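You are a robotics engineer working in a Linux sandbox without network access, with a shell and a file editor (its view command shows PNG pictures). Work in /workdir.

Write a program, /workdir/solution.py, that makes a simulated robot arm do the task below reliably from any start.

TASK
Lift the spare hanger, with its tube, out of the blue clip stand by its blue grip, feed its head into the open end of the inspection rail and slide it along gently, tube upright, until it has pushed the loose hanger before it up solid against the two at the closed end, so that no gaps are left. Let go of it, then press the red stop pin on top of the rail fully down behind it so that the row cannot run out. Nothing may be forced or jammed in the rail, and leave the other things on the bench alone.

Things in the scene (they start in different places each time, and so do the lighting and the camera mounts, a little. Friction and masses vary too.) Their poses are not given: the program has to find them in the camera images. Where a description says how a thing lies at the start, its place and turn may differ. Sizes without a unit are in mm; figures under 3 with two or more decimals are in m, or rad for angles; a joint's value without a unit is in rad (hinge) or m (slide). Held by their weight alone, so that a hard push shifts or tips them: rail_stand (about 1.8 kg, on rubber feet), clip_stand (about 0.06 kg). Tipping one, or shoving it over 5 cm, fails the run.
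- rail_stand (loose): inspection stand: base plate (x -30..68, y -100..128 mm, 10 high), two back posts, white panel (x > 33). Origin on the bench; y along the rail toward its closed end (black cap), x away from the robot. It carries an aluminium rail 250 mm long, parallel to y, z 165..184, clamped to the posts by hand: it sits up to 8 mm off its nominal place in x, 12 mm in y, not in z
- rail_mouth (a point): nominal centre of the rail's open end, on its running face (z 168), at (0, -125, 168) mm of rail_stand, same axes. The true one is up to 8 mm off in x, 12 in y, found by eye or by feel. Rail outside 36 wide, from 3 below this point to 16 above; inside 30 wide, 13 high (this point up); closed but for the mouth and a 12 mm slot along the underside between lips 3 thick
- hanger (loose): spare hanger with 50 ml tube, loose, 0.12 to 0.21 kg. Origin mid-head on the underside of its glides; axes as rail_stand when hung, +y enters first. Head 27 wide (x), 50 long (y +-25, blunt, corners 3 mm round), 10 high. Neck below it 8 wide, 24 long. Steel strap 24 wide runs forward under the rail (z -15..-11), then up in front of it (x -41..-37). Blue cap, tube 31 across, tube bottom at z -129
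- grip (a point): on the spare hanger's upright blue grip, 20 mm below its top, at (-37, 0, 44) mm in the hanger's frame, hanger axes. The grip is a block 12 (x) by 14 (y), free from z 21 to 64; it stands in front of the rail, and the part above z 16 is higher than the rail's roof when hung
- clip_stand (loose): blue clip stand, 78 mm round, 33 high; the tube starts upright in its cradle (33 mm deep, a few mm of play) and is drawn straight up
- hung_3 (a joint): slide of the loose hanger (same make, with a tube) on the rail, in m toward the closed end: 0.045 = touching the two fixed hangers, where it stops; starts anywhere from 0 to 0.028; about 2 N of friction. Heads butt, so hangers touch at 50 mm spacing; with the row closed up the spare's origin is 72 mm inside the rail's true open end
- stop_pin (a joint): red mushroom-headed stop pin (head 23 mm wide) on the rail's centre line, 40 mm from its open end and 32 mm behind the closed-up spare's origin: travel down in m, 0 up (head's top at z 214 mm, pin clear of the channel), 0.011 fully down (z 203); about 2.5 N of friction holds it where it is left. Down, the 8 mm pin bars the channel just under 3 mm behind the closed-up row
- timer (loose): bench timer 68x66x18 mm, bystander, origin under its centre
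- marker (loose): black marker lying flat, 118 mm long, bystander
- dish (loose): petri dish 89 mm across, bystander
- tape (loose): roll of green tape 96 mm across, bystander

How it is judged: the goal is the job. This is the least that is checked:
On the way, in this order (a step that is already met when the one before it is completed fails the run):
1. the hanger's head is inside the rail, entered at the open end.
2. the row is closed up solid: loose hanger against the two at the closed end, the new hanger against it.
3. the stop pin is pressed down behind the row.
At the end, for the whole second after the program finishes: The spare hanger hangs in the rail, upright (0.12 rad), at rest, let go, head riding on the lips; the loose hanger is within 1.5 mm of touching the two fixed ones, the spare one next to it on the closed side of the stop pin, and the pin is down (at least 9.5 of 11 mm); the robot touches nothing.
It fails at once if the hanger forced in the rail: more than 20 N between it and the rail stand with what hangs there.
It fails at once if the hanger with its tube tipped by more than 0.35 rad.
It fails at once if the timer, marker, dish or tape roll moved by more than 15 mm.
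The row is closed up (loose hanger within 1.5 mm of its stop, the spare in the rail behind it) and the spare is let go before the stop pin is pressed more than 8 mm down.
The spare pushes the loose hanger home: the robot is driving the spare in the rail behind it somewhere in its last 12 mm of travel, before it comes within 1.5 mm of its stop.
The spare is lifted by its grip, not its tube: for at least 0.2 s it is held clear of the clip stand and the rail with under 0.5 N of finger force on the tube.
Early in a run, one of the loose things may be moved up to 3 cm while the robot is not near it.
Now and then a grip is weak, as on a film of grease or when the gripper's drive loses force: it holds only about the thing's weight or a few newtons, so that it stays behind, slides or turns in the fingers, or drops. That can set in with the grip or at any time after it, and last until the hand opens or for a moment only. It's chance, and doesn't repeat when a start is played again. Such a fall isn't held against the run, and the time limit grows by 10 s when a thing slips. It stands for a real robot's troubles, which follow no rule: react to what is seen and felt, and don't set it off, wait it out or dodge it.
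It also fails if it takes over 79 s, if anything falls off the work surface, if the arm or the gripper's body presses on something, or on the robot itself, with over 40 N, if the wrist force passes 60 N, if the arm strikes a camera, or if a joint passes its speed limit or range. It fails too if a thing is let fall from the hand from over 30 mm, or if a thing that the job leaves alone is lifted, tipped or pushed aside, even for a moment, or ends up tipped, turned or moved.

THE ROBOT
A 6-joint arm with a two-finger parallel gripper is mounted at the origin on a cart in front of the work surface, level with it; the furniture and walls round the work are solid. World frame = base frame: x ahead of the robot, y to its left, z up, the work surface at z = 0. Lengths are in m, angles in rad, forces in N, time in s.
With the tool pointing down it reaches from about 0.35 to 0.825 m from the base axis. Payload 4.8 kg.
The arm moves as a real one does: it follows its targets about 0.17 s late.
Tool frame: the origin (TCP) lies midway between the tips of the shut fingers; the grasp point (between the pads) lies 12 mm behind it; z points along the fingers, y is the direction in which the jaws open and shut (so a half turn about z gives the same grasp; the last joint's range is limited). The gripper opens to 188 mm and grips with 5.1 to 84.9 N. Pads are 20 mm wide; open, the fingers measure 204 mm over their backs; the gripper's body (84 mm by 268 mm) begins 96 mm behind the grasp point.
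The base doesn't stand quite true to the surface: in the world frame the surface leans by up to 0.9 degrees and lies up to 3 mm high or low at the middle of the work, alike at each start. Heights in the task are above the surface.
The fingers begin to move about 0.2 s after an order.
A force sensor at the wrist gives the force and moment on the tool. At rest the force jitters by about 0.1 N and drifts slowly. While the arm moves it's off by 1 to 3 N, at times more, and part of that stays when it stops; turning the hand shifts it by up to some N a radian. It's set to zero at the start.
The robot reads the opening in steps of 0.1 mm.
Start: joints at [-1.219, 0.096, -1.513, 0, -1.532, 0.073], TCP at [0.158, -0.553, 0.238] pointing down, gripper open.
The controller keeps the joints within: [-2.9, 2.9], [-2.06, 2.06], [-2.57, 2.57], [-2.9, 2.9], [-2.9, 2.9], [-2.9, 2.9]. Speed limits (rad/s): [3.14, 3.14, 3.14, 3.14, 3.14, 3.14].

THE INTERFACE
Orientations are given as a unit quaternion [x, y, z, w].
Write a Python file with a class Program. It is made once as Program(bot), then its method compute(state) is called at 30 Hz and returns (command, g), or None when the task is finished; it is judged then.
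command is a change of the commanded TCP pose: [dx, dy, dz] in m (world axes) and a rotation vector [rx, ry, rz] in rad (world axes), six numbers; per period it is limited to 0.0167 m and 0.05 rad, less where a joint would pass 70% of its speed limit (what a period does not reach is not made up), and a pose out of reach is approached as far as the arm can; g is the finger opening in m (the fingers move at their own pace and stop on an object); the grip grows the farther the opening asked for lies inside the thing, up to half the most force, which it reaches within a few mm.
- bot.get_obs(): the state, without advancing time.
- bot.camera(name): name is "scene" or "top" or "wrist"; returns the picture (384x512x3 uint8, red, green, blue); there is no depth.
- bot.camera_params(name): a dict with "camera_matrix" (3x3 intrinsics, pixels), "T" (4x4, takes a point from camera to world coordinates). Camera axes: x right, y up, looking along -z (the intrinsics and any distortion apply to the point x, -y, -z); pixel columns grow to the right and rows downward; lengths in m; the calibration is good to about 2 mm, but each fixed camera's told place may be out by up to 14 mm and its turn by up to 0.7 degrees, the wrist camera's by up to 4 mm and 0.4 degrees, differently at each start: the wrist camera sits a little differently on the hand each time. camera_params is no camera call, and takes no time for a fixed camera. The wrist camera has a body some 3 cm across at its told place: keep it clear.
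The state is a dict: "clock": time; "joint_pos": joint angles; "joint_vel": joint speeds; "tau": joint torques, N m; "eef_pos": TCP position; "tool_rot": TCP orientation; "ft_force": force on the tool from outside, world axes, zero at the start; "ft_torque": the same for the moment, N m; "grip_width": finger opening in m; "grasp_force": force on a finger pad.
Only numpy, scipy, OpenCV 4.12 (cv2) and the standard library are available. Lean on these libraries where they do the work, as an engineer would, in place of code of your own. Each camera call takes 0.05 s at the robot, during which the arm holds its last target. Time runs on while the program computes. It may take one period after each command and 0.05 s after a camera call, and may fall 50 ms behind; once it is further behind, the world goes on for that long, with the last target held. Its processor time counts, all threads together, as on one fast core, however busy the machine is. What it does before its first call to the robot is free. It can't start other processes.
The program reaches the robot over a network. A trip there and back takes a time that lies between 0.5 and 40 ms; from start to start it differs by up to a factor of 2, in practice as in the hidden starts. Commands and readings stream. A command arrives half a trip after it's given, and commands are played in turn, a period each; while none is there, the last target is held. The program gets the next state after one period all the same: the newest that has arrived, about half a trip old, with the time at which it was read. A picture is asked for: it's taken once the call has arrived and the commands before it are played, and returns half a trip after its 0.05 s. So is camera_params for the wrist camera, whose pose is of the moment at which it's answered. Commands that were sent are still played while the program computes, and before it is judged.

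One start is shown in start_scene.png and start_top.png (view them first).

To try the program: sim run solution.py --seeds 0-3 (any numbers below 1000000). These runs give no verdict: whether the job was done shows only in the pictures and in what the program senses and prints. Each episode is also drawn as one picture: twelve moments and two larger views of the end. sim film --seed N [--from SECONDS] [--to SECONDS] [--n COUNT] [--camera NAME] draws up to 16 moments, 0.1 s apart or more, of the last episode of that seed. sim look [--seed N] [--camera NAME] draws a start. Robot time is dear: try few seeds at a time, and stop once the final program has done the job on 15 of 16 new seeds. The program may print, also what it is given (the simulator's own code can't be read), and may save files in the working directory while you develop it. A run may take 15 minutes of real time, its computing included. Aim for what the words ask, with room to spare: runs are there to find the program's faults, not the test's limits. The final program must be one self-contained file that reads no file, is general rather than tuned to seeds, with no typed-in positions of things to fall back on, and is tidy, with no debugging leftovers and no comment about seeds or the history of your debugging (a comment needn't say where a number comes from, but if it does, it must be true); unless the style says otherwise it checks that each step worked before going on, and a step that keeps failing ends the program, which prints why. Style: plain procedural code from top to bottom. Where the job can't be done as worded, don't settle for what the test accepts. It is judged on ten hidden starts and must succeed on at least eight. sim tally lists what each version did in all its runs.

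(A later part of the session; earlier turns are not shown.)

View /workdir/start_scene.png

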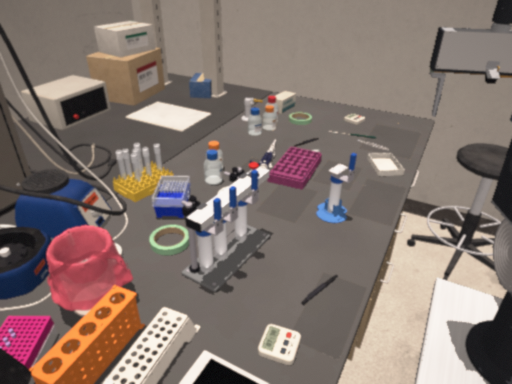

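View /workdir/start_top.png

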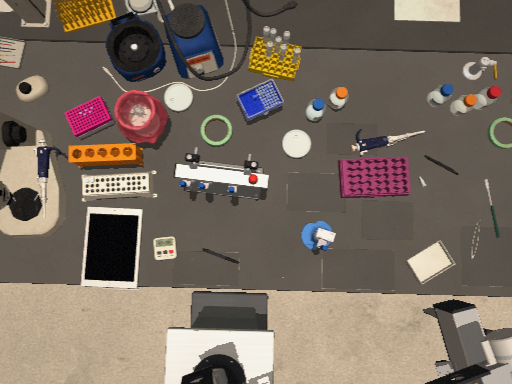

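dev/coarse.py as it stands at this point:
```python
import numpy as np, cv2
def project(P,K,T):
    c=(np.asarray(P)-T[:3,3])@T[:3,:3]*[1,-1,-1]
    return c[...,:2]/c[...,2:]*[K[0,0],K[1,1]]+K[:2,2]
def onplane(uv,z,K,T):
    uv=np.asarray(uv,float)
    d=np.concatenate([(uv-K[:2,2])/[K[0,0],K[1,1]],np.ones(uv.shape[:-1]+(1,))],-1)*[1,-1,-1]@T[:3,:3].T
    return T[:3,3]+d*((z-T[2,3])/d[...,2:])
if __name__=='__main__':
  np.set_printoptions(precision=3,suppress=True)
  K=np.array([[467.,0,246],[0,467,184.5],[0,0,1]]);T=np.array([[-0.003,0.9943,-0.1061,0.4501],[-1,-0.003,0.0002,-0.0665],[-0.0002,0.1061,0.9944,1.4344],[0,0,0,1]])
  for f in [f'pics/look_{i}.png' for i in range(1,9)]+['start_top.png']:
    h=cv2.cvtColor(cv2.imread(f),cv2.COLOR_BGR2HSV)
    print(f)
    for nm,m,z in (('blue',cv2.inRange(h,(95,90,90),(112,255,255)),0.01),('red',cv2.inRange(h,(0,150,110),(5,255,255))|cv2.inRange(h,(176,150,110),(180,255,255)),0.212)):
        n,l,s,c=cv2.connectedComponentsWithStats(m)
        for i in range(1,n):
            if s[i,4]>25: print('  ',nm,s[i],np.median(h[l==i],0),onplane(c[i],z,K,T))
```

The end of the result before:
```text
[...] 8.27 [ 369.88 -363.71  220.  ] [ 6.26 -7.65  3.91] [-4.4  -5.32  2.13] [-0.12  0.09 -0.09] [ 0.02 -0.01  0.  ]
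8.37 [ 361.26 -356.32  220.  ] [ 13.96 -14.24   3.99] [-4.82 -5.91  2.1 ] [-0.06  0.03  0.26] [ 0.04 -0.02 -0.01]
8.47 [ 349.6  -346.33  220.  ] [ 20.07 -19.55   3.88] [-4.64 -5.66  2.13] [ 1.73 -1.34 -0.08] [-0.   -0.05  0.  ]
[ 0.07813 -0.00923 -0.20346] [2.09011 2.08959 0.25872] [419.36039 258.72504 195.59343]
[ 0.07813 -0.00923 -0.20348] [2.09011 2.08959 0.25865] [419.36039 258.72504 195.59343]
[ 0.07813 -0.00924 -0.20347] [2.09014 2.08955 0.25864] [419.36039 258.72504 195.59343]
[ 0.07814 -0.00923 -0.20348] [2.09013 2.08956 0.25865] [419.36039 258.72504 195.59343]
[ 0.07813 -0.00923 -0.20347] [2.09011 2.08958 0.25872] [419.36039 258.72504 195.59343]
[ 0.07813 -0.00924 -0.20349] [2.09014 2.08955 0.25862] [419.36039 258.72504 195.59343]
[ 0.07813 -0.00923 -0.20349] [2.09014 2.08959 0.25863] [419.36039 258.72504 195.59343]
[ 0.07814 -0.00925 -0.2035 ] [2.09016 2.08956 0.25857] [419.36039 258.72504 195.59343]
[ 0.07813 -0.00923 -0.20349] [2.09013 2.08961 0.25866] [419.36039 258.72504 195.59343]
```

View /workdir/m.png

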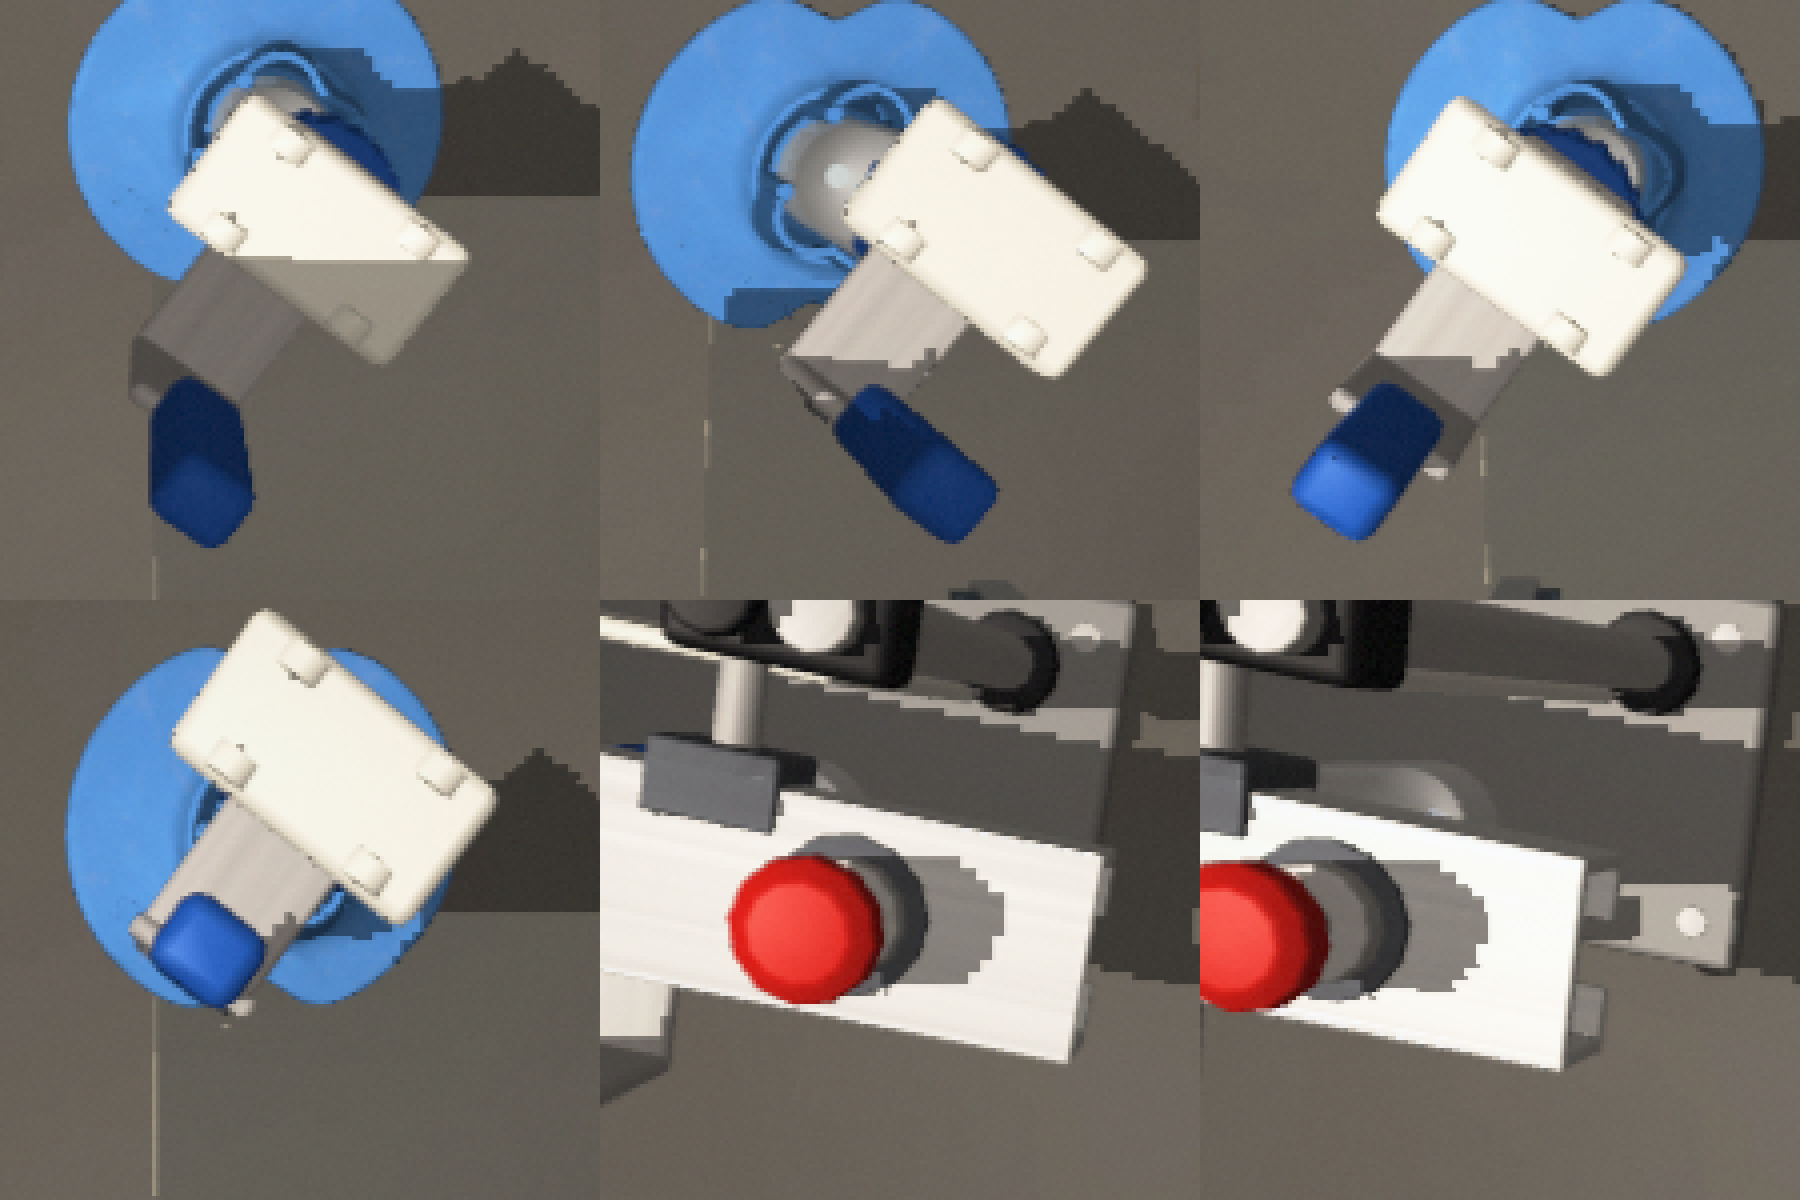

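```bash
cd /workdir; cat > dev/vis.py <<'E'
"""Hang the spare hanger in the inspection rail, close up the row and press the stop pin.

Poses are 4x4 matrices, lengths in metres.  The rail's frame has its origin at the true
mouth, on the running face, with y along the rail; the hanger's frame is the task's.
"""
from collections import namedtuple
from itertools import product
from types import SimpleNamespace

import cv2
import numpy as np
from scipy.ndimage import map_coordinates
from scipy.optimize import least_squares
from scipy.spatial.transform import Rotation

MM = 1e-3
DT = 1 / 30

# Boxes with rounded edges whose outlines are matched to the pictures.  `tint` weighs red,
# green and blue so that the part comes out brighter than what lies round it.
Box = namedtuple("Box", "low high radius tint")
View = namedtuple("View", "image K camera tool")
PALE = (1.0, 0.0, 0.0)
BLUE = (-1.0, -0.5, 0.6)


def box(low, high, radius, tint):
    return Box(np.array(low) * MM, np.array(high) * MM, radius * MM, np.float32(tint))


def grip_box(y):
    return box((-43, y - 7, 21), (-31, y + 7, 64), 2.5, BLUE)


HEAD = box((-13.5, -25, 1), (13.5, 25, 9), 2, PALE)
ROOF = box((-18, 0, 16), (18, 250, 16), 0, PALE)
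HANGER = [HEAD, grip_box(0)]
RAIL = [ROOF, grip_box(172), grip_box(222)]


# ---------------------------------------------------------------- geometry

def pose(xyz=(0, 0, 0), rotvec=(0, 0, 0)):
    T = np.eye(4)
    T[:3, :3] = Rotation.from_rotvec(rotvec).as_matrix()
    T[:3, 3] = xyz
    return T


def inv(T):
    return np.linalg.inv(T)


def apply(T, points):
    return np.asarray(points) @ T[:3, :3].T + T[:3, 3]


def turn_of(T):
    return Rotation.from_matrix(T[:3, :3]).as_rotvec()


def project(points, K):
    """Pixels of points given in camera axes."""
    return points[..., :2] * (1, -1) / -points[..., 2:] * np.diag(K)[:2] + K[:2, 2]


def on_plane(view, pixels, height):
    """World points at a given height that the pixels look at."""
    flat = (np.asarray(pixels, float) - view.K[:2, 2]) / np.diag(view.K)[:2] * (1, -1)
    rays = np.insert(flat, 2, -1.0, axis=-1) @ view.camera[:3, :3].T
    return view.camera[:3, 3] + rays * (height - view.camera[2, 3]) / rays[..., 2:]


# ---------------------------------------------------------------- outline fitting

def outline(part, eye):
    """Points along the straight stretches of a box's outline as seen from `eye`, and their
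    outward normals, in the frame of the box's owner."""
    corners = np.array(list(product(*zip(part.low + part.radius, part.high - part.radius))))
    rays = corners - eye
    ring = corners[cv2.convexHull(np.float32(rays[:, :2] / -rays[:, 2:]), returnPoints=False)[:, 0]]
    points, normals = [], []
    for a, b in zip(ring, np.roll(ring, -1, axis=0)):
        normal = np.cross(b - a, eye - a)
        normal /= np.linalg.norm(normal)
        count = int(np.clip(np.linalg.norm(b - a) / (1.5 * MM), 2, 80))
        along = (np.arange(count)[:, None] + 0.5) / count
        points.append(a + along * (b - a) + part.radius * normal)
        normals.append(np.tile(normal, (count, 1)))
    return np.vstack(points), np.vstack(normals)


def match_edges(view, to_camera, parts, reach):
    """Look up to `reach` pixels to either side of the expected outline for its edge.
    Returns model points, image normals and the pixels found, and the number looked for."""
    steps = np.arange(-reach - 1, reach + 1.01, 0.5)
    size = np.array(view.image.shape[1::-1])
    matches, sought = [], 0
    for part in parts:
        points, normals = outline(part, inv(to_camera)[:3, 3])
        pixels = project(apply(to_camera, points), view.K)
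        across = project(apply(to_camera, points + MM * normals), view.K) - pixels
        across /= np.linalg.norm(across, axis=1, keepdims=True)
        seen = np.all((pixels > reach + 2) & (pixels < size - reach - 3), axis=1)
        lines = pixels[:, None] + steps[:, None] * across[:, None]
        shade = map_coordinates(view.image @ part.tint, [lines[..., 1], lines[..., 0]], order=1)
        drop = shade[:, :-3] - shade[:, 3:]
        offsets = (steps[:-3] + steps[3:]) / 2
        peaks = (drop[:, 1:-1] > drop[:, :-2]) & (drop[:, 1:-1] >= drop[:, 2:]) & (drop[:, 1:-1] > 12)
        merit = peaks * np.sqrt(np.abs(drop[:, 1:-1])) * np.exp(-0.5 * (offsets[1:-1] / reach) ** 2)
        rows = np.flatnonzero(seen & peaks.any(axis=1))
        best = merit[rows].argmax(axis=1) + 1
        before, top, after = (drop[rows, best + k] for k in (-1, 0, 1))
        shift = offsets[best] + 0.25 * (before - after) / (before - 2 * top + after)
        matches.append((points[rows], across[rows], pixels[rows] + shift[:, None] * across[rows]))
        sought += seen.sum()
    return [np.vstack(column) for column in zip(*matches)], sought


def fit(views, parts, guess, spread, mount, mount_spread=None, reaches=(10, 6, 3, 2)):
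    """Fit a thing's pose to wrist pictures.  `spread` is how far each of its six coordinates
    is likely to lie from `guess`.  `mount` corrects the camera's told pose; it is fitted too
    if `mount_spread` is given.  Returns the pose, the mount and the share of the outline
    that lies on an edge."""
    spreads = np.array(spread if mount_spread is None else [*spread, *mount_spread])
    from_world = [inv(view.camera) for view in views]

    def unpack(x):
        d = x * spreads
        return guess @ pose(d[:3], d[3:6]), mount if len(d) == 6 else pose(d[6:9], d[9:])

    def to_cameras(x):
        thing, correction = unpack(x)
        return inv(correction) @ from_world @ thing

    def misses(x):
        return np.concatenate([np.sum((project(apply(T, points), view.K) - pixels) * across, axis=1)
                               for view, T, (points, across, pixels) in zip(views, to_cameras(x), edges)])

    def residuals(x):
        miss = misses(x)
        return np.r_[np.sign(miss) * softness * np.sqrt(np.log1p((miss / softness) ** 2)), x]

    x = np.zeros(len(spreads))
    for reach in reaches:
        edges, sought = zip(*(match_edges(v, T, parts, reach) for v, T in zip(views, to_cameras(x))))
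        softness = reach / 4
        x = least_squares(residuals, x, ftol=1e-3, max_nfev=12).x
    return *unpack(x), np.sum(np.abs(misses(x)) < 1) / max(sum(sought), 1)
E
cat > dev/t1.py <<'E'
import sys,pickle,time; sys.path.insert(0,'dev')
from vis import *
np.set_printoptions(precision=2,suppress=True,linewidth=150)
S,L=pickle.load(open('dev/p1.pkl','rb'))
V=[View(im,c['camera_matrix'],c['T'],None) for n,im,c,st in S]
def draw(v,T,M,parts,sz=150,z=4):
    tc=inv(v.camera@M)@T
    P=np.vstack([project(apply(tc,outline(p,inv(tc)[:3,3])[0]),v.K) for p in parts])
    c=np.clip(project(tc[:3,3],v.K)-sz/2,0,[512-sz,384-sz]).astype(int)
    im=cv2.resize(v.image[c[1]:c[1]+sz,c[0]:c[0]+sz,::-1],None,fx=z,fy=z,interpolation=cv2.INTER_CUBIC)
    for p in P: cv2.circle(im,tuple(np.round((p-c+.5)*z-.5).astype(int).tolist()),1,(0,255,0),-1)
    return im
if __name__=='__main__':
  t=time.time()
  R,M,q=fit(V[6:10],RAIL,pose((0.622,-0.127,.168),(0,0,-0.18)),[.02,.02,.01,.01,.01,.1],np.eye(4),[.003]*3+[.005]*3,(16,10,6,3,2))
  print(time.time()-t,R[:3,3]*1e3,turn_of(R)*1e3,M[:3,3]*1e3,turn_of(M)*1e3,q)
  H,_,q=fit(V[1:6],HANGER,pose(on_plane(V[5],(303,41),.14)-[0,0,.009],(0,0,-0.62)),[.02,.02,.01,.05,.05,.2],M)
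  print(time.time()-t,H[:3,3]*1e3,turn_of(H)*1e3,q)
  I=[draw(v,H,M,HANGER) for v in V[1:6]]+[draw(v,R,M,RAIL,300,2) for v in V[6:10]]
  cv2.imwrite('m.png',np.vstack([np.hstack(I[i*3:i*3+3]) for i in range(3)]))
E
python3 dev/t1.py
```

View /workdir/m.png

```text
0.09960746765136719 [ 622.37 -119.86  166.02] [  -7.23    1.03 -202.86] [0.09 0.06 0.04] [ 1.15  2.77 -5.03] 0.9396411092985318
0.1542670726776123 [ 415.29 -330.31  129.4 ] [  -2.87    9.82 -638.66] 0.8374083129584352
```

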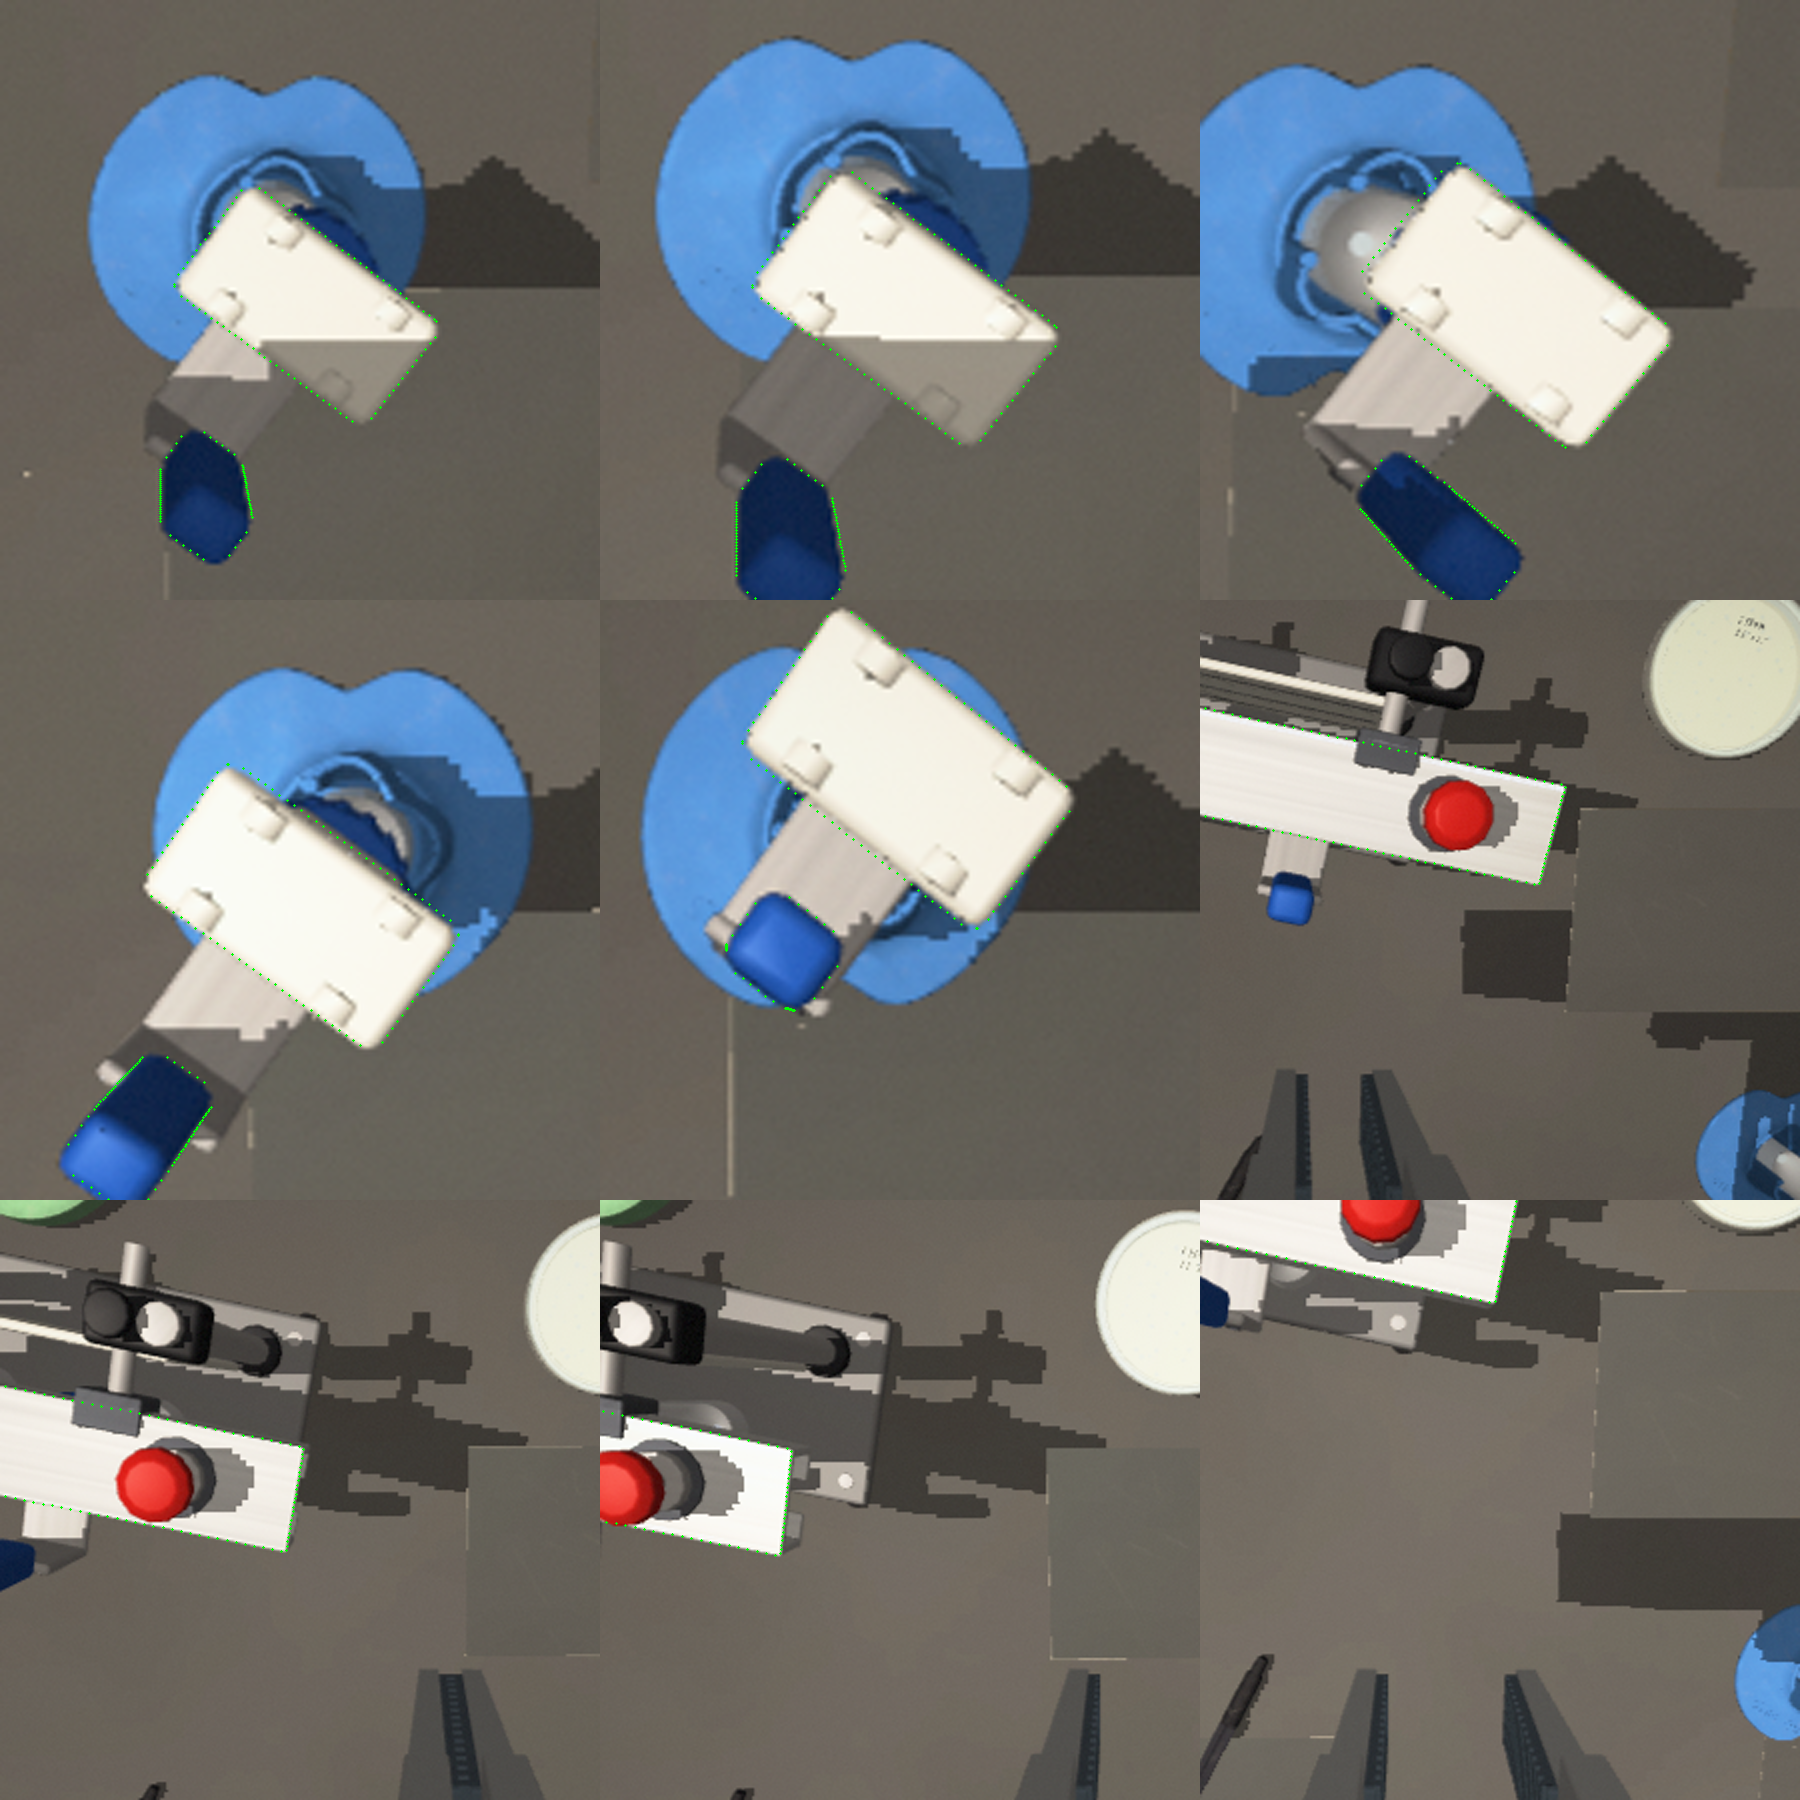

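```bash
cd /workdir; cat > dev/t2.py <<'E'
from t1 import *
R,M,q=fit(V[6:10],RAIL,pose((0.622,-0.127,.168),(0,0,-0.18)),[.02,.02,.01,.01,.01,.1],np.eye(4),[.003]*3+[.005]*3,(16,10,6,3,2))
H,_,q=fit(V[1:6],HANGER,pose(on_plane(V[5],(303,41),.14)-[0,0,.009],(0,0,-0.62)),[.02,.02,.01,.05,.05,.2],M)
for i in range(1,10):
  T,P=(H,HANGER) if i<6 else (R,RAIL)
  for sp in ([.01,.01,1e-6,1e-6,1e-6,1e-6],[.01,.01,.01,1e-6,1e-6,.02]):
    X,_,q=fit([V[i]],P,T,sp,M,None,(4,2,2)); print(i,(X-T)[:3,3]*1e3,turn_of(inv(T)@X)*1e3,round(q,2),end=' | ')
  print(S[i][3]['joint_pos']-S[i-1][3]['joint_pos'],S[i][3]['tau'])
# per view widths
for i in range(1,10):
  T,P=(H,HEAD) if i<6 else (R,ROOF)
  tc=inv(V[i].camera@M)@T
  (p,a,u),n=match_edges(V[i],tc,[P],3)
  m=-np.sum((project(apply(tc,p),V[i].K)-u)*a,1)*-tc[2,3]/419*1e3
  d=[np.median(m[abs(p[:,k]-e[k])<0.0008]) for k in (0,1) for e in (P.low,P.high)]
  print(i,np.array(d),round(d[0]+d[1],2),round(d[2]+d[3],2),inv(tc)[:3,3])
E
python3 dev/t2.py 2>/dev/null
```

```text
1 [-0.27 -0.01  0.  ] [ 0. -0. -0.] 0.92 | 1 [-0.85 -0.28 -3.21] [-0.   -0.   -5.68] 0.93 | [ 0.64 -0.19 -0.12 -0.01 -0.06 -0.66] [ 4.23 -6.04 25.83 -1.87 -0.7  -0.13]
2 [-0.26  0.04  0.  ] [ 0. -0. -0.] 0.87 | 2 [-1.14 -0.35 -3.75] [-0.   -0.   -8.33] 0.88 | [ 0.    0.   -0.09  0.    0.09  0.  ] [ 4.28 -6.08 14.28 -1.38  0.82  0.13]
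3 [-0.08 -0.17  0.  ] [ 0. -0. -0.] 0.8 | 3 [-0.4  -0.63 -1.13] [ 0.   -0.   -3.93] 0.84 | [ 0.09 -0.14 -0.12 -0.   -0.02  0.09] [ -4.46 -21.91  14.31  -1.6    0.85   0.14]
4 [-0.11  0.22  0.  ] [ 0. -0.  0.] 0.82 | 4 [-0.97  1.03 -3.84] [ 0.   -0.    2.99] 0.9 | [-0.21  0.2   0.18  0.    0.02 -0.2 ] [ 0.72 -8.04 25.82 -0.07 -0.75 -0.13]
5 [ 0.16 -0.15 -0.  ] [0. 0. 0.] 0.88 | 5 [ 0.25 -0.18 -1.86] [-0.   -0.    2.53] 0.87 | [ 0.   -0.24 -0.22  0.   -0.03  0.  ] [  4.26 -20.37  14.28  -0.03   0.81   0.15]
6 [-0.01 -0.08  0.  ] [ 0.  0. -0.] 0.95 | 6 [-0.03 -0.11 -0.17] [ 0.    0.   -0.11] 0.96 | [ 0.71  0.33  0.42 -0.   -0.09  0.71] [ -2.47 -10.76  25.85  -2.    -0.74  -0.1 ]
7 [-0.02  0.17 -0.  ] [-0. -0.  0.] 0.91 | 7 [-0.32  0.54 -2.71] [-0.    0.    1.11] 0.92 | [-0.22  0.11  0.07  0.    0.04 -0.22] [ -1.24 -14.07  25.88  -0.07   0.83  -0.14]
8 [-0.09  0.03 -0.  ] [-0. -0.  0.] 0.97 | 8 [-0.34  0.85 -2.1 ] [0.   0.   0.31] 0.97 | [-0.11  0.06  0.06  0.    0.   -0.11] [  4.97 -15.87  25.88  -1.1    0.23  -0.15]
9 [ 0.06 -0.04  0.  ] [-0. -0.  0.] 0.96 | 9 [ 0.26 -0.17 -1.24] [-0.   -0.    1.21] 1.0 | [ 0.21 -0.31 -0.31 -0.    0.01  0.21] [  2.78 -27.83  14.33  -2.06   0.9    0.13]
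1 [-0.47 -0.42 -0.15 -0.57] -0.89 -0.72 [0.03 0.06 0.35]
2 [-0.36 -0.53 -0.24 -0.69] -0.9 -0.93 [0.03 0.06 0.3 ]
3 [-0.7  -0.09 -0.02 -1.37] -0.78 -1.39 [-0.03  0.09  0.3 ]
4 [ 0.01 -0.76 -0.49 -0.04] -0.74 -0.53 [ 0.05 -0.    0.3 ]
5 [-0.95 -0.12 -0.2  -0.12] -1.07 -0.32 [-0.05  0.    0.3 ]
6 [-0.2  -0.25  0.15  0.14] -0.44 0.29 [-0.    0.09  0.32]
7 [-0.13 -0.26 -0.19   nan] -0.39 nan [ 0.04 -0.03  0.3 ]
8 [-0.06 -0.24 -0.02   nan] -0.3 nan [ 0.06 -0.1   0.29]
9 [-0.1    nan  0.01   nan] nan nan [-0.05  0.02  0.3 ]
```

```bash
cd /workdir; python3 - <<'E'
s=open('dev/vis.py').read()
s=s.replace('HEAD = box((-13.5, -25, 1), (13.5, 25, 9), 2, PALE)','HEAD = box((-13.1, -24.8, 4), (13.1, 24.8, 9), 2, PALE)')
s=s.replace('''RAIL = [ROOF, grip_box(172), grip_box(222)]
''','''RAIL = [ROOF, grip_box(172), grip_box(222)]

RAIL_HEIGHT = 168 * MM                          # running face above the bench
PARKED_HEIGHT = 132 * MM                        # spare's origin above the bench, in the clip stand
HOME = 72 * MM                                  # spare's origin along the rail, row closed up
RIDE = 1.5 * MM                                 # head centred between the lips and the roof
PIN_TOP = np.array([0, 40, 46]) * MM            # in the rail's frame, pin up
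PINCH = np.array([-37, 0, 44]) * MM             # where the pads hold the grip
FINGERTIPS = 28                                 # their height on the grip, mm
CLEAR = 90                                      # fingertip height that clears the grips, mm
WIDE, AJAR, SHUT = 0.188, 0.036, 0.0            # finger openings
TRIES = 3


class Failure(Exception):
    """A step that cannot be completed."""
''')
s=s.replace('''mount, mount_spread=None, reaches=(10, 6, 3, 2)):''','''mount, mount_spread=None, reaches=(12, 6, 3, 2), pivot=(0, 0, 0)):''')
s=s.replace('''    is likely to lie from `guess`.  `mount` corrects the camera's told pose; it is fitted too
    if `mount_spread` is given.  Returns the pose, the mount and the share of the outline
    that lies on an edge."""''','''    is likely to lie from `guess`, turns being about `pivot`.  `mount` corrects the camera's
    told pose; it is fitted too if `mount_spread` is given.  Returns the pose, the mount and
    the share of the outline that lies on an edge."""''')
s=s.replace('''        return guess @ pose(d[:3], d[3:6]), mount if''','''        thing = guess @ pose(d[:3] + pivot, d[3:6]) @ pose(np.negative(pivot))
        return thing, mount if''')
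s=s.replace('''def project(''','''def offset(goal, start):
    """Shift and rotation vector, in world axes, that take one pose to another."""
    return np.r_[goal[:3, 3] - start[:3, 3], turn_of(goal @ inv(start))]


def hand_at(frame, xyz_mm, yaw=-np.pi / 2):
    """Tool pointing down in a frame.  At the default yaw the jaws shut along the frame's x,
    so that the pads' faces bear the moment of the hanger's weight, and the camera is at -y."""
    return frame @ pose(np.multiply(xyz_mm, MM), (0, 0, yaw)) @ pose(rotvec=(np.pi, 0, 0))


def project(''')
s+='''

# ---------------------------------------------------------------- rough finding by colour

def colour_mask(view, *ranges):
    hsv = cv2.cvtColor(view.image, cv2.COLOR_RGB2HSV)
    return np.max([cv2.inRange(hsv, low, high) for low, high in ranges], axis=0) // 255


def round_things(view, mask, height, diameter):
    """Centres of the blobs within the arm's reach that could be a disc of this size."""
    centres = []
    for contour in cv2.findContours(mask, cv2.RETR_EXTERNAL, cv2.CHAIN_APPROX_NONE)[0]:
        rim = np.float32(on_plane(view, contour[:, 0], height)[:, :2] / diameter)
        centre, radius = cv2.minEnclosingCircle(rim)
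        centre = np.multiply(centre, diameter)
        filled = cv2.contourArea(cv2.convexHull(rim)) > 0.55 * np.pi * radius ** 2
        if 0.35 < radius < 0.68 and filled and 0.3 < np.linalg.norm(centre) < 0.83:
            centres.append(centre)
    return centres


def red_pins(view, height):
    red = colour_mask(view, ((0, 150, 70), (7, 255, 255)), ((175, 150, 70), (180, 255, 255)))
    return round_things(view, red, height, 23 * MM)


def likeness(view, poses, parts):
    """For each pose, how well the parts' colours fit the picture, from 0 to 1."""
    pale = view.image.min(axis=2) / 255
    blue = cv2.blur(np.float32(colour_mask(view, ((102, 165, 30), (118, 255, 255)))), (3, 3))
    to_camera = inv(view.camera) @ np.array(poses)
    scores = []
    for part in parts:
        points = part.low + (part.high - part.low) * list(product((0.15, 0.5, 0.85), np.linspace(0.1, 0.9, 5), (0.5, 0.9)))
        seen = project(points @ to_camera[:, :3, :3].transpose(0, 2, 1) + to_camera[:, None, :3, 3], view.K)
        colour = pale if part.tint[0] > 0 else blue
        scores.append(map_coordinates(colour, [seen[..., 1], seen[..., 0]], order=1).mean(axis=1))
    return np.mean(scores, axis=0)


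def spot(view, centres, height, anchor, parts, name):
    """The upright pose, with the point `anchor` over one of the centres, that fits best."""
    turns = np.array([pose(rotvec=(0, 0, yaw)) for yaw in np.radians(np.arange(-180, 180, 1.5))])
    poses = [T for centre in centres for T in pose((*centre, height)) @ turns @ inv(pose(anchor))]
    scores = likeness(view, poses, parts) if poses else [0]
    if max(scores) < 0.3:
        raise Failure(f"cannot see the {name}")
    return poses[np.argmax(scores)]


def spot_rail(view):
    pins = red_pins(view, RAIL_HEIGHT + PIN_TOP[2] - 3 * MM)
    return spot(view, pins, RAIL_HEIGHT, (0, PIN_TOP[1], 0), RAIL, "rail")


def clip_stands(view):
    return round_things(view, colour_mask(view, ((98, 105, 70), (111, 172, 255))), 3 * MM, 78 * MM)


# ---------------------------------------------------------------- moving and sensing
# These and the job's steps are generators: they yield one command per control period.

def tool_pose(arm):
    return pose(arm.state["eef_pos"], Rotation.from_quat(arm.state["tool_rot"]).as_rotvec())


def force(arm):
    return np.mean(arm.forces, axis=0)


def send(arm, command):
    arm.state = yield command, arm.opening
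    arm.forces.append(arm.state["ft_force"])


def wait(arm, seconds):
    for _ in range(round(seconds / DT)):
        yield from send(arm, np.zeros(6))


def move(arm, goal, speed=0.22):
    """A smooth straight move; `speed` is its mean speed."""
    way = offset(goal, arm.target)
    length, angle = np.linalg.norm(way[:3]), np.linalg.norm(way[3:])
    seconds = max(length / speed, angle / 0.75, 3 * np.sqrt(length), 0.2)
    u = np.linspace(0, 1, int(np.ceil(seconds / DT)) + 1)
    for share in np.diff(u ** 3 * (10 - 15 * u + 6 * u ** 2)):
        yield from send(arm, share * way)
    arm.target = goal


def settle(arm, tolerance=0.2 * MM):
    """Trim the command until the measured pose is the one wanted."""
    yield from wait(arm, 0.3)
    for _ in range(round(1.0 / DT)):
        error = offset(arm.target, tool_pose(arm))
        if np.linalg.norm(error * (1, 1, 1, 0.05, 0.05, 0.05)) < tolerance:
            break
        yield from send(arm, 0.08 * error)


def set_fingers(arm, opening):
    """Order an opening and wait until the fingers have stopped."""
    arm.opening = opening
    yield from wait(arm, 0.3)
    for _ in range(30):
        before = arm.state["grip_width"]
        yield from wait(arm, 0.1)
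        if abs(arm.state["grip_width"] - before) < 0.15 * MM:
            break


def feel(arm, direction, distance, speed, limit, rest, holding=False):
    """Move slowly along a line until the force against the motion, counted from the reading
    `rest`, passes `limit`, or a held thing is gone.  Returns whether the force stopped it."""
    for _ in range(round(distance / (speed * DT))):
        error = offset(arm.target, tool_pose(arm))
        lag = direction * (error[:3] @ direction)
        blocked = (rest - force(arm)) @ direction > limit
        if blocked or (holding and not gripping(arm)):
            back = -direction * speed * 0.17
            arm.target = pose(back) @ arm.target
            yield from send(arm, np.r_[back, 0, 0, 0])
            return blocked
        error[:3] -= lag
        stride = direction * speed * DT
        arm.target = pose(stride) @ arm.target
        yield from send(arm, np.r_[stride, 0, 0, 0] + 0.05 * error)
    return False


def gripping(arm):
    return 9 * MM < arm.state["grip_width"] < 17 * MM


def picture(arm, name="wrist"):
    image = arm.bot.camera(name)
    params = arm.bot.camera_params(name)
    return View(image, params["camera_matrix"], params["T"], params["T"] @ arm.camera_to_tool)


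def picture_from(arm, place):
    yield from move(arm, place)
    yield from wait(arm, 0.5)
    return picture(arm)


# ---------------------------------------------------------------- the job

def survey_rail(arm, rough):
    """Find the rail exactly, and with it how the wrist camera really sits on the hand."""
    arm.opening = WIDE
    views = [(yield from picture_from(arm, hand_at(rough, (-60, 90, CLEAR + 25), 0)))]
    rough = spot_rail(views[0])
    for place, yaw in ((-30, 10, CLEAR), 0), ((40, 90, CLEAR), -np.pi / 2), ((-50, 10, CLEAR), -np.pi / 2):
        views.append((yield from picture_from(arm, hand_at(rough, place, yaw))))
    rail, arm.mount, share = fit(views, RAIL, rough, (0.01, 0.01, 0.01, 0.01, 0.01, 0.05),
                                 arm.mount, (0.003,) * 3 + (0.005,) * 3, reaches=(16, 10, 6, 3, 2))
    if share < 0.5:
        raise Failure("the rail's outline does not fit the pictures")
    return rail


def survey_hanger(arm, rail, stand):
    """Find the spare exactly; ends above its grip."""
    arm.opening = 0.1
    above = pose((*stand, PARKED_HEIGHT), (0, 0, turn_of(rail)[2]))
    for _ in range(TRIES):
        views = [(yield from picture_from(arm, hand_at(above, (0, 60, CLEAR + 35))))]
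        rough = spot(views[0], clip_stands(views[0]), PARKED_HEIGHT, (0, 0, 0), HANGER, "spare hanger")
        for place in (40, 20, CLEAR + 30), (-37, 0, CLEAR):
            views.append((yield from picture_from(arm, hand_at(rough, place))))
        hanger, _, share = fit(views, HANGER, rough, (0.01, 0.01, 0.01, 0.05, 0.05, 0.2), arm.mount)
        if share > 0.65:
            return hanger
        above = rough
    raise Failure("the spare hanger's outline does not fit the pictures")


def grasp(arm, hanger):
    """Come down over the grip and shut on it."""
    arm.opening = AJAR
    yield from move(arm, hand_at(hanger, (-37, 0, CLEAR - 10)))
    yield from settle(arm, 0.6 * MM)
    yield from set_fingers(arm, AJAR)
    yield from move(arm, hand_at(hanger, (-37, 0, FINGERTIPS)), 0.06)
    yield from settle(arm)
    yield from set_fingers(arm, SHUT)


def look_in_hand(arm, view, held):
    """The hanger's pose in the hand now, given what it last was; None if it is not there."""
    spread = (0.0005, 0.0005, 0.0002, 0.03, 0.005, 0.01)
    hanger, _, share = fit([view], HANGER, view.tool @ held, spread, arm.mount, reaches=(6, 3, 2), pivot=PINCH)
    return inv(view.tool) @ hanger


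def job(arm):
    top = picture(arm, "top")
    rough = spot_rail(top)
    stand = clip_stands(top)[0]
    yield from move(arm, pose((0, 0, 0.05)) @ arm.target)
    yield from settle(arm, MM)
    rail = yield from survey_rail(arm, rough)
    hanger = yield from survey_hanger(arm, rail, stand)
    picture(arm, "top")
    yield from grasp(arm, hanger)
    held = look_in_hand(arm, picture(arm), inv(tool_pose(arm)) @ hanger)
    for rise in 12 * MM, 38 * MM:
        yield from move(arm, pose((0, 0, rise)) @ arm.target, 0.04)
        yield from wait(arm, 0.3)
        held = look_in_hand(arm, picture(arm), held)
    yield from move(arm, rail @ pose((0, -0.05, 0.012)) @ inv(held), 0.1)
    for y in -0.04, -0.03:
        yield from move(arm, rail @ pose((0, y, RIDE)) @ inv(held), 0.05)
        yield from settle(arm)
        view = picture(arm)
        held = look_in_hand(arm, view, held)
        fit([view], [ROOF], rail, (0.002, 0.002, 1e-5, 1e-5, 1e-5, 1e-5), arm.mount, reaches=(4, 2))
    along, up = rail[:3, 1], rail[:3, 2]
    rest = force(arm)
    if (yield from feel(arm, along, 0.015, 0.005, 3, rest)):
        picture(arm)
        raise Failure("blocked")
    picture(arm)
    if (yield from feel(arm, along, 0.08, 0.015, 7, rest)):
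        picture(arm)
        raise Failure("blocked 2")
    yield from feel(arm, along, 0.012, 0.003, 7, rest)
    yield from wait(arm, 0.3)
    picture(arm)
    yield from move(arm, pose(-up * RIDE - along * 0.3 * MM) @ arm.target)
    yield from set_fingers(arm, 0.024)
    yield from move(arm, hand_at(rail, (-37, 72, CLEAR)), 0.08)
    arm.opening = 0.1
    yield from picture_from(arm, hand_at(rail, (-37, 130, CLEAR)))
    yield from picture_from(arm, hand_at(rail, (0, 10, CLEAR)))
    arm.opening = SHUT
    yield from move(arm, hand_at(rail, (0, 40, CLEAR)))
    yield from set_fingers(arm, SHUT)
    yield from move(arm, hand_at(rail, (0, 40, 54)), 0.06)
    yield from settle(arm)
    yield from feel(arm, -up, 0.026, 0.007, 8, force(arm))
    yield from wait(arm, 0.3)
    yield from move(arm, hand_at(rail, (0, 40, CLEAR)))
    yield from set_fingers(arm, 0.1)
    yield from picture_from(arm, hand_at(rail, (0, 10, CLEAR)))


class Program:
    def __init__(self, bot):
        arm = SimpleNamespace(bot=bot, state=bot.get_obs(), opening=WIDE, mount=np.eye(4),
                              forces=deque(maxlen=3))
        arm.target = tool_pose(arm)
        arm.camera_to_tool = inv(bot.camera_params("wrist")["T"]) @ arm.target
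        self.steps = job(arm)
        self.started = False

    def compute(self, state):
        try:
            command = self.steps.send(state if self.started else None)
            self.started = True
            return command
        except StopIteration:
            print("Done.")
        except Failure as failure:
            print(f"Stopped: {failure}.")
        return None
'''
s=s.replace('import namedtuple','import deque, namedtuple')
open('solution.py','w').write(s)
E
cat > dev/wrap.txt <<'E'


# ---- dev logging
import pickle, sys, time
np.set_printoptions(precision=2, suppress=True, linewidth=170)
_D = dict(views=[], log=[], fits=[]); _A = []
_picture, _fit, _Program = picture, fit, Program
def picture(arm, name="wrist"):
    v = _picture(arm, name); _D['views'].append((name, arm.state['clock'], tuple(v))); _A[:] = [arm]; return v
def fit(views, parts, guess, spread, mount, mount_spread=None, **k):
    r = _fit(views, parts, guess, spread, mount, mount_spread, **k)
    ids = [i for v in views for i, w in enumerate(_D['views']) if w[2][0] is v.image]
    d = inv(guess) @ r[0]; who = sys._getframe(1).f_code.co_name
    _D['fits'].append((who, ids, guess, r))
    print(f"{_A[0].state['clock']:.1f} {who} {ids} d", d[:3, 3] * 1e3, turn_of(d) * 1e3, f"q {r[2]:.2f}",
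          *((r[0][:3, 3] * 1e3, Rotation.from_matrix(r[0][:3,:3]).as_euler('zyx')[::-1] * 1e3) if len(views) > 1 else ()), *((r[1][:3, 3] * 1e3, turn_of(r[1]) * 1e3) if mount_spread else ()))
    return r
class Program(_Program):
    def compute(self, state):
        r = super().compute(state)
        g = self.steps; names = []
        while g is not None and hasattr(g, 'gi_code'): names.append(g.gi_code.co_name); g = g.gi_yieldfrom
        _D['log'].append((state, _A[0].target if _A else None, r, '/'.join(names[1:-1])))
        if r is None:
            tag = int(abs(_D['views'][0][2][2][0, 3]) * 1e7) % 100000
            pickle.dump(_D, open(f'dev/run_{tag}.pkl', 'wb')); print('saved', tag, state['clock'])
        return r
E
cat > dev/go.sh <<'E'
cd /workdir; cat solution.py dev/wrap.txt $2 > dev/logged.py; sim run dev/logged.py --seeds $1
E
cat > dev/t3.py <<'E'
import sys,pickle,time; sys.path.insert(0,'.')
from solution import *
np.set_printoptions(precision=3,suppress=True,linewidth=150)
S,L=pickle.load(open('dev/p1.pkl','rb'))
V=[View(im,c['camera_matrix'],c['T'],None) for n,im,c,st in S]
for f in [f'pics/look_{i}.png' for i in range(1,9)]+['start_top.png']:
    v=V[0]._replace(image=cv2.imread(f)[...,::-1].copy()); t=time.time(); R=spot_rail(v)
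    print(R[:3,3],turn_of(R)[2].round(2),likeness(v,[R],RAIL),clip_stands(v),len(red_pins(v,.21)),time.time()-t)
for v in V[1:6]:
    H=spot(v,clip_stands(v),.132,(0,0,0),HANGER,'');print(H[:3,3],turn_of(H),likeness(v,[H],HANGER))
R=spot_rail(V[6]);print(R[:3,3],turn_of(R))
E
python3 dev/t3.py
```

```text
[ 0.56  -0.195  0.168] -0.26 [0.702] [array([ 0.486, -0.258])] 1 0.02440953254699707
[ 0.603 -0.062  0.168] 0.21 [0.66] [array([ 0.425, -0.229])] 1 0.019109010696411133
[ 0.621 -0.127  0.168] -0.21 [0.711] [array([ 0.431, -0.323])] 1 0.018163442611694336
[ 0.539 -0.145  0.168] 0.03 [0.615] [array([ 0.387, -0.275])] 1 0.019882917404174805
[ 0.566 -0.148  0.168] -0.08 [0.7] [array([ 0.424, -0.244])] 1 0.02028799057006836
[ 0.606 -0.132  0.168] -0.13 [0.781] [array([ 0.452, -0.355])] 1 0.01833176612854004
[ 0.596 -0.087  0.168] -0.13 [0.6] [array([ 0.486, -0.261])] 1 0.019994497299194336
[ 0.576 -0.14   0.168] -0.16 [0.68] [array([ 0.476, -0.24 ])] 1 0.019189119338989258
[ 0.58  -0.135  0.168] -0.13 [0.751] [array([ 0.426, -0.29 ])] 1 0.01858234405517578
[ 0.416 -0.328  0.132] [ 0.     0.    -0.576] [0.83]
[ 0.416 -0.328  0.132] [ 0.     0.    -0.576] [0.835]
[ 0.417 -0.328  0.132] [ 0.     0.    -0.576] [0.902]
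[ 0.417 -0.328  0.132] [ 0.    0.   -0.55] [0.935]
Traceback (most recent call last):
  File "/workdir/dev/t3.py", line 10, in <module>
    H=spot(v,clip_stands(v),.132,(0,0,0),HANGER,'');print(H[:3,3],turn_of(H),likeness(v,[H],HANGER))
  File "/workdir/solution.py", line 224, in spot
    raise Failure(f"cannot see the {name}")
solution.Failure: cannot see the
```

```bash
cd /workdir; python3 - <<'E'
s=open('solution.py').read()
s=s.replace("(0, 60, CLEAR + 35)","(0, -25, CLEAR + 25)").replace("(40, 20, CLEAR + 30)","(30, 100, CLEAR)")
s=s.replace('''    yield from move(arm, pose((0, 0, 0.05)) @ arm.target)
    yield from settle(arm, MM)
''','')
open('solution.py','w').write(s)
E
cat > dev/show.py <<'E'
import sys,pickle; sys.path.insert(0,'.')
from solution import *
np.set_printoptions(precision=2,suppress=True,linewidth=170)
def load(tag):
    D=pickle.load(open(f'dev/run_{tag}.pkl','rb')); D['V']=[View(*v[2]) for v in D['views']]
    D['rail'],D['M']=[f[3][:2] for f in D['fits'] if f[0]=='survey_rail'][-1]
    return D
def tp(st): return pose(st['eef_pos'],Rotation.from_quat(st['tool_rot']).as_rotvec())
if __name__=='__main__':
  D=load(sys.argv[1])
  if sys.argv[2]=='pics':
    ids=[int(a) for a in sys.argv[3:]] or range(len(D['V'])); I=[]
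    for i in ids:
        v=D['V'][i]; z=2 if len(ids)<=4 else 1; im=cv2.resize(v.image[...,::-1],None,fx=z,fy=z)
        for who,vi,g,r in D['fits']:
            if i in vi:
                tc=inv(v.camera@r[1])@r[0]; parts=RAIL if np.linalg.norm((r[0]-D['rail'])[:3,3])<.01 else HANGER
                for p in parts:
                    for q in project(apply(tc,outline(p,inv(tc)[:3,3])[0]),v.K): cv2.circle(im,tuple(np.round((q+.5)*z-.5).astype(int).tolist()),0,(0,255,0),-1)
        cv2.putText(im,f"{i} {D['views'][i][1]:.1f}",(5,20),0,.6,(0,255,255),2); I.append(im)
    n=2 if len(I)<=4 else 4
    while len(I)%n: I.append(I[0]*0)
    cv2.imwrite('m.png',np.vstack([np.hstack(I[i:i+n]) for i in range(0,len(I),n)]))
  else:
    a,b,k=map(float,sys.argv[3:6]); R=D['rail']
    for st,T,r,nm in [l for l in D['log'] if a<=l[0]['clock']<=b][::int(k)]:
        X=inv(R)@tp(st); print(f"{st['clock']:.2f}",X[:3,3]*1e3,(X-inv(R)@T)[:3,3]*1e3,(turn_of(tp(st)@inv(T))@R[:3,:3]*1e3).round(),'F',st['ft_force']@R[:3,:3],f"g {st['grip_width']*1e3:.1f} {st['grasp_force']:.1f}",nm[-22:])
E
bash dev/go.sh 2
```

```text
seed 2: ran (54.74 s, 0.06 s of it while the program computed)
  peaks (forces smoothed over 0.04 s; joint_speed as a share of its limit): {'wrist_N': 21.73, 'joint_speed': 0.47}
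  printed:
    9.6 survey_rail [1, 2, 3, 4] d [ 1.76  0.49 -1.91] [ -7.16   0.26 -17.37] q 0.90 [ 625.26 -119.13  166.09] [  -6.98    1.62 -200.62] [-0.5   3.67  1.07] [-2.43  2.64 -3.28]
    15.3 survey_hanger [5, 6, 7] d [ 4.12 -3.69 -1.08] [-11.47   9.63 -53.13] q 0.91 [ 418.14 -329.63  130.92] [  -3.99   14.43 -629.06]
    19.9 look_in_hand [9] d [ 0.31 -0.01 -0.25] [ 0.73  5.53 -2.1 ] q 0.75
    20.6 look_in_hand [10] d [-0.56 -1.6  -0.49] [-32.82  10.85  -2.96] q 0.64
    22.0 look_in_hand [11] d [-0.05  0.04 -0.18] [-0.11  2.95 -1.27] q 0.63
    26.2 look_in_hand [12] d [ 0.07  0.01 -0.03] [-3.56 -0.33 -2.81] q 0.67
    26.2 job [12] d [-0.27 -0.11 -0.  ] [ 0.  0. -0.] q 0.48
    27.9 look_in_hand [13] d [-0.    0.07 -0.03] [-3.55 -0.29 -0.55] q 0.68
    27.9 job [13] d [-0.18  0.07 -0.  ] [-0.  0. -0.] q 0.52
    Done.
    saved 34739 53.3083
seed 2 drawn, picture: /workdir/pics/film_3_2.png
1 run
```

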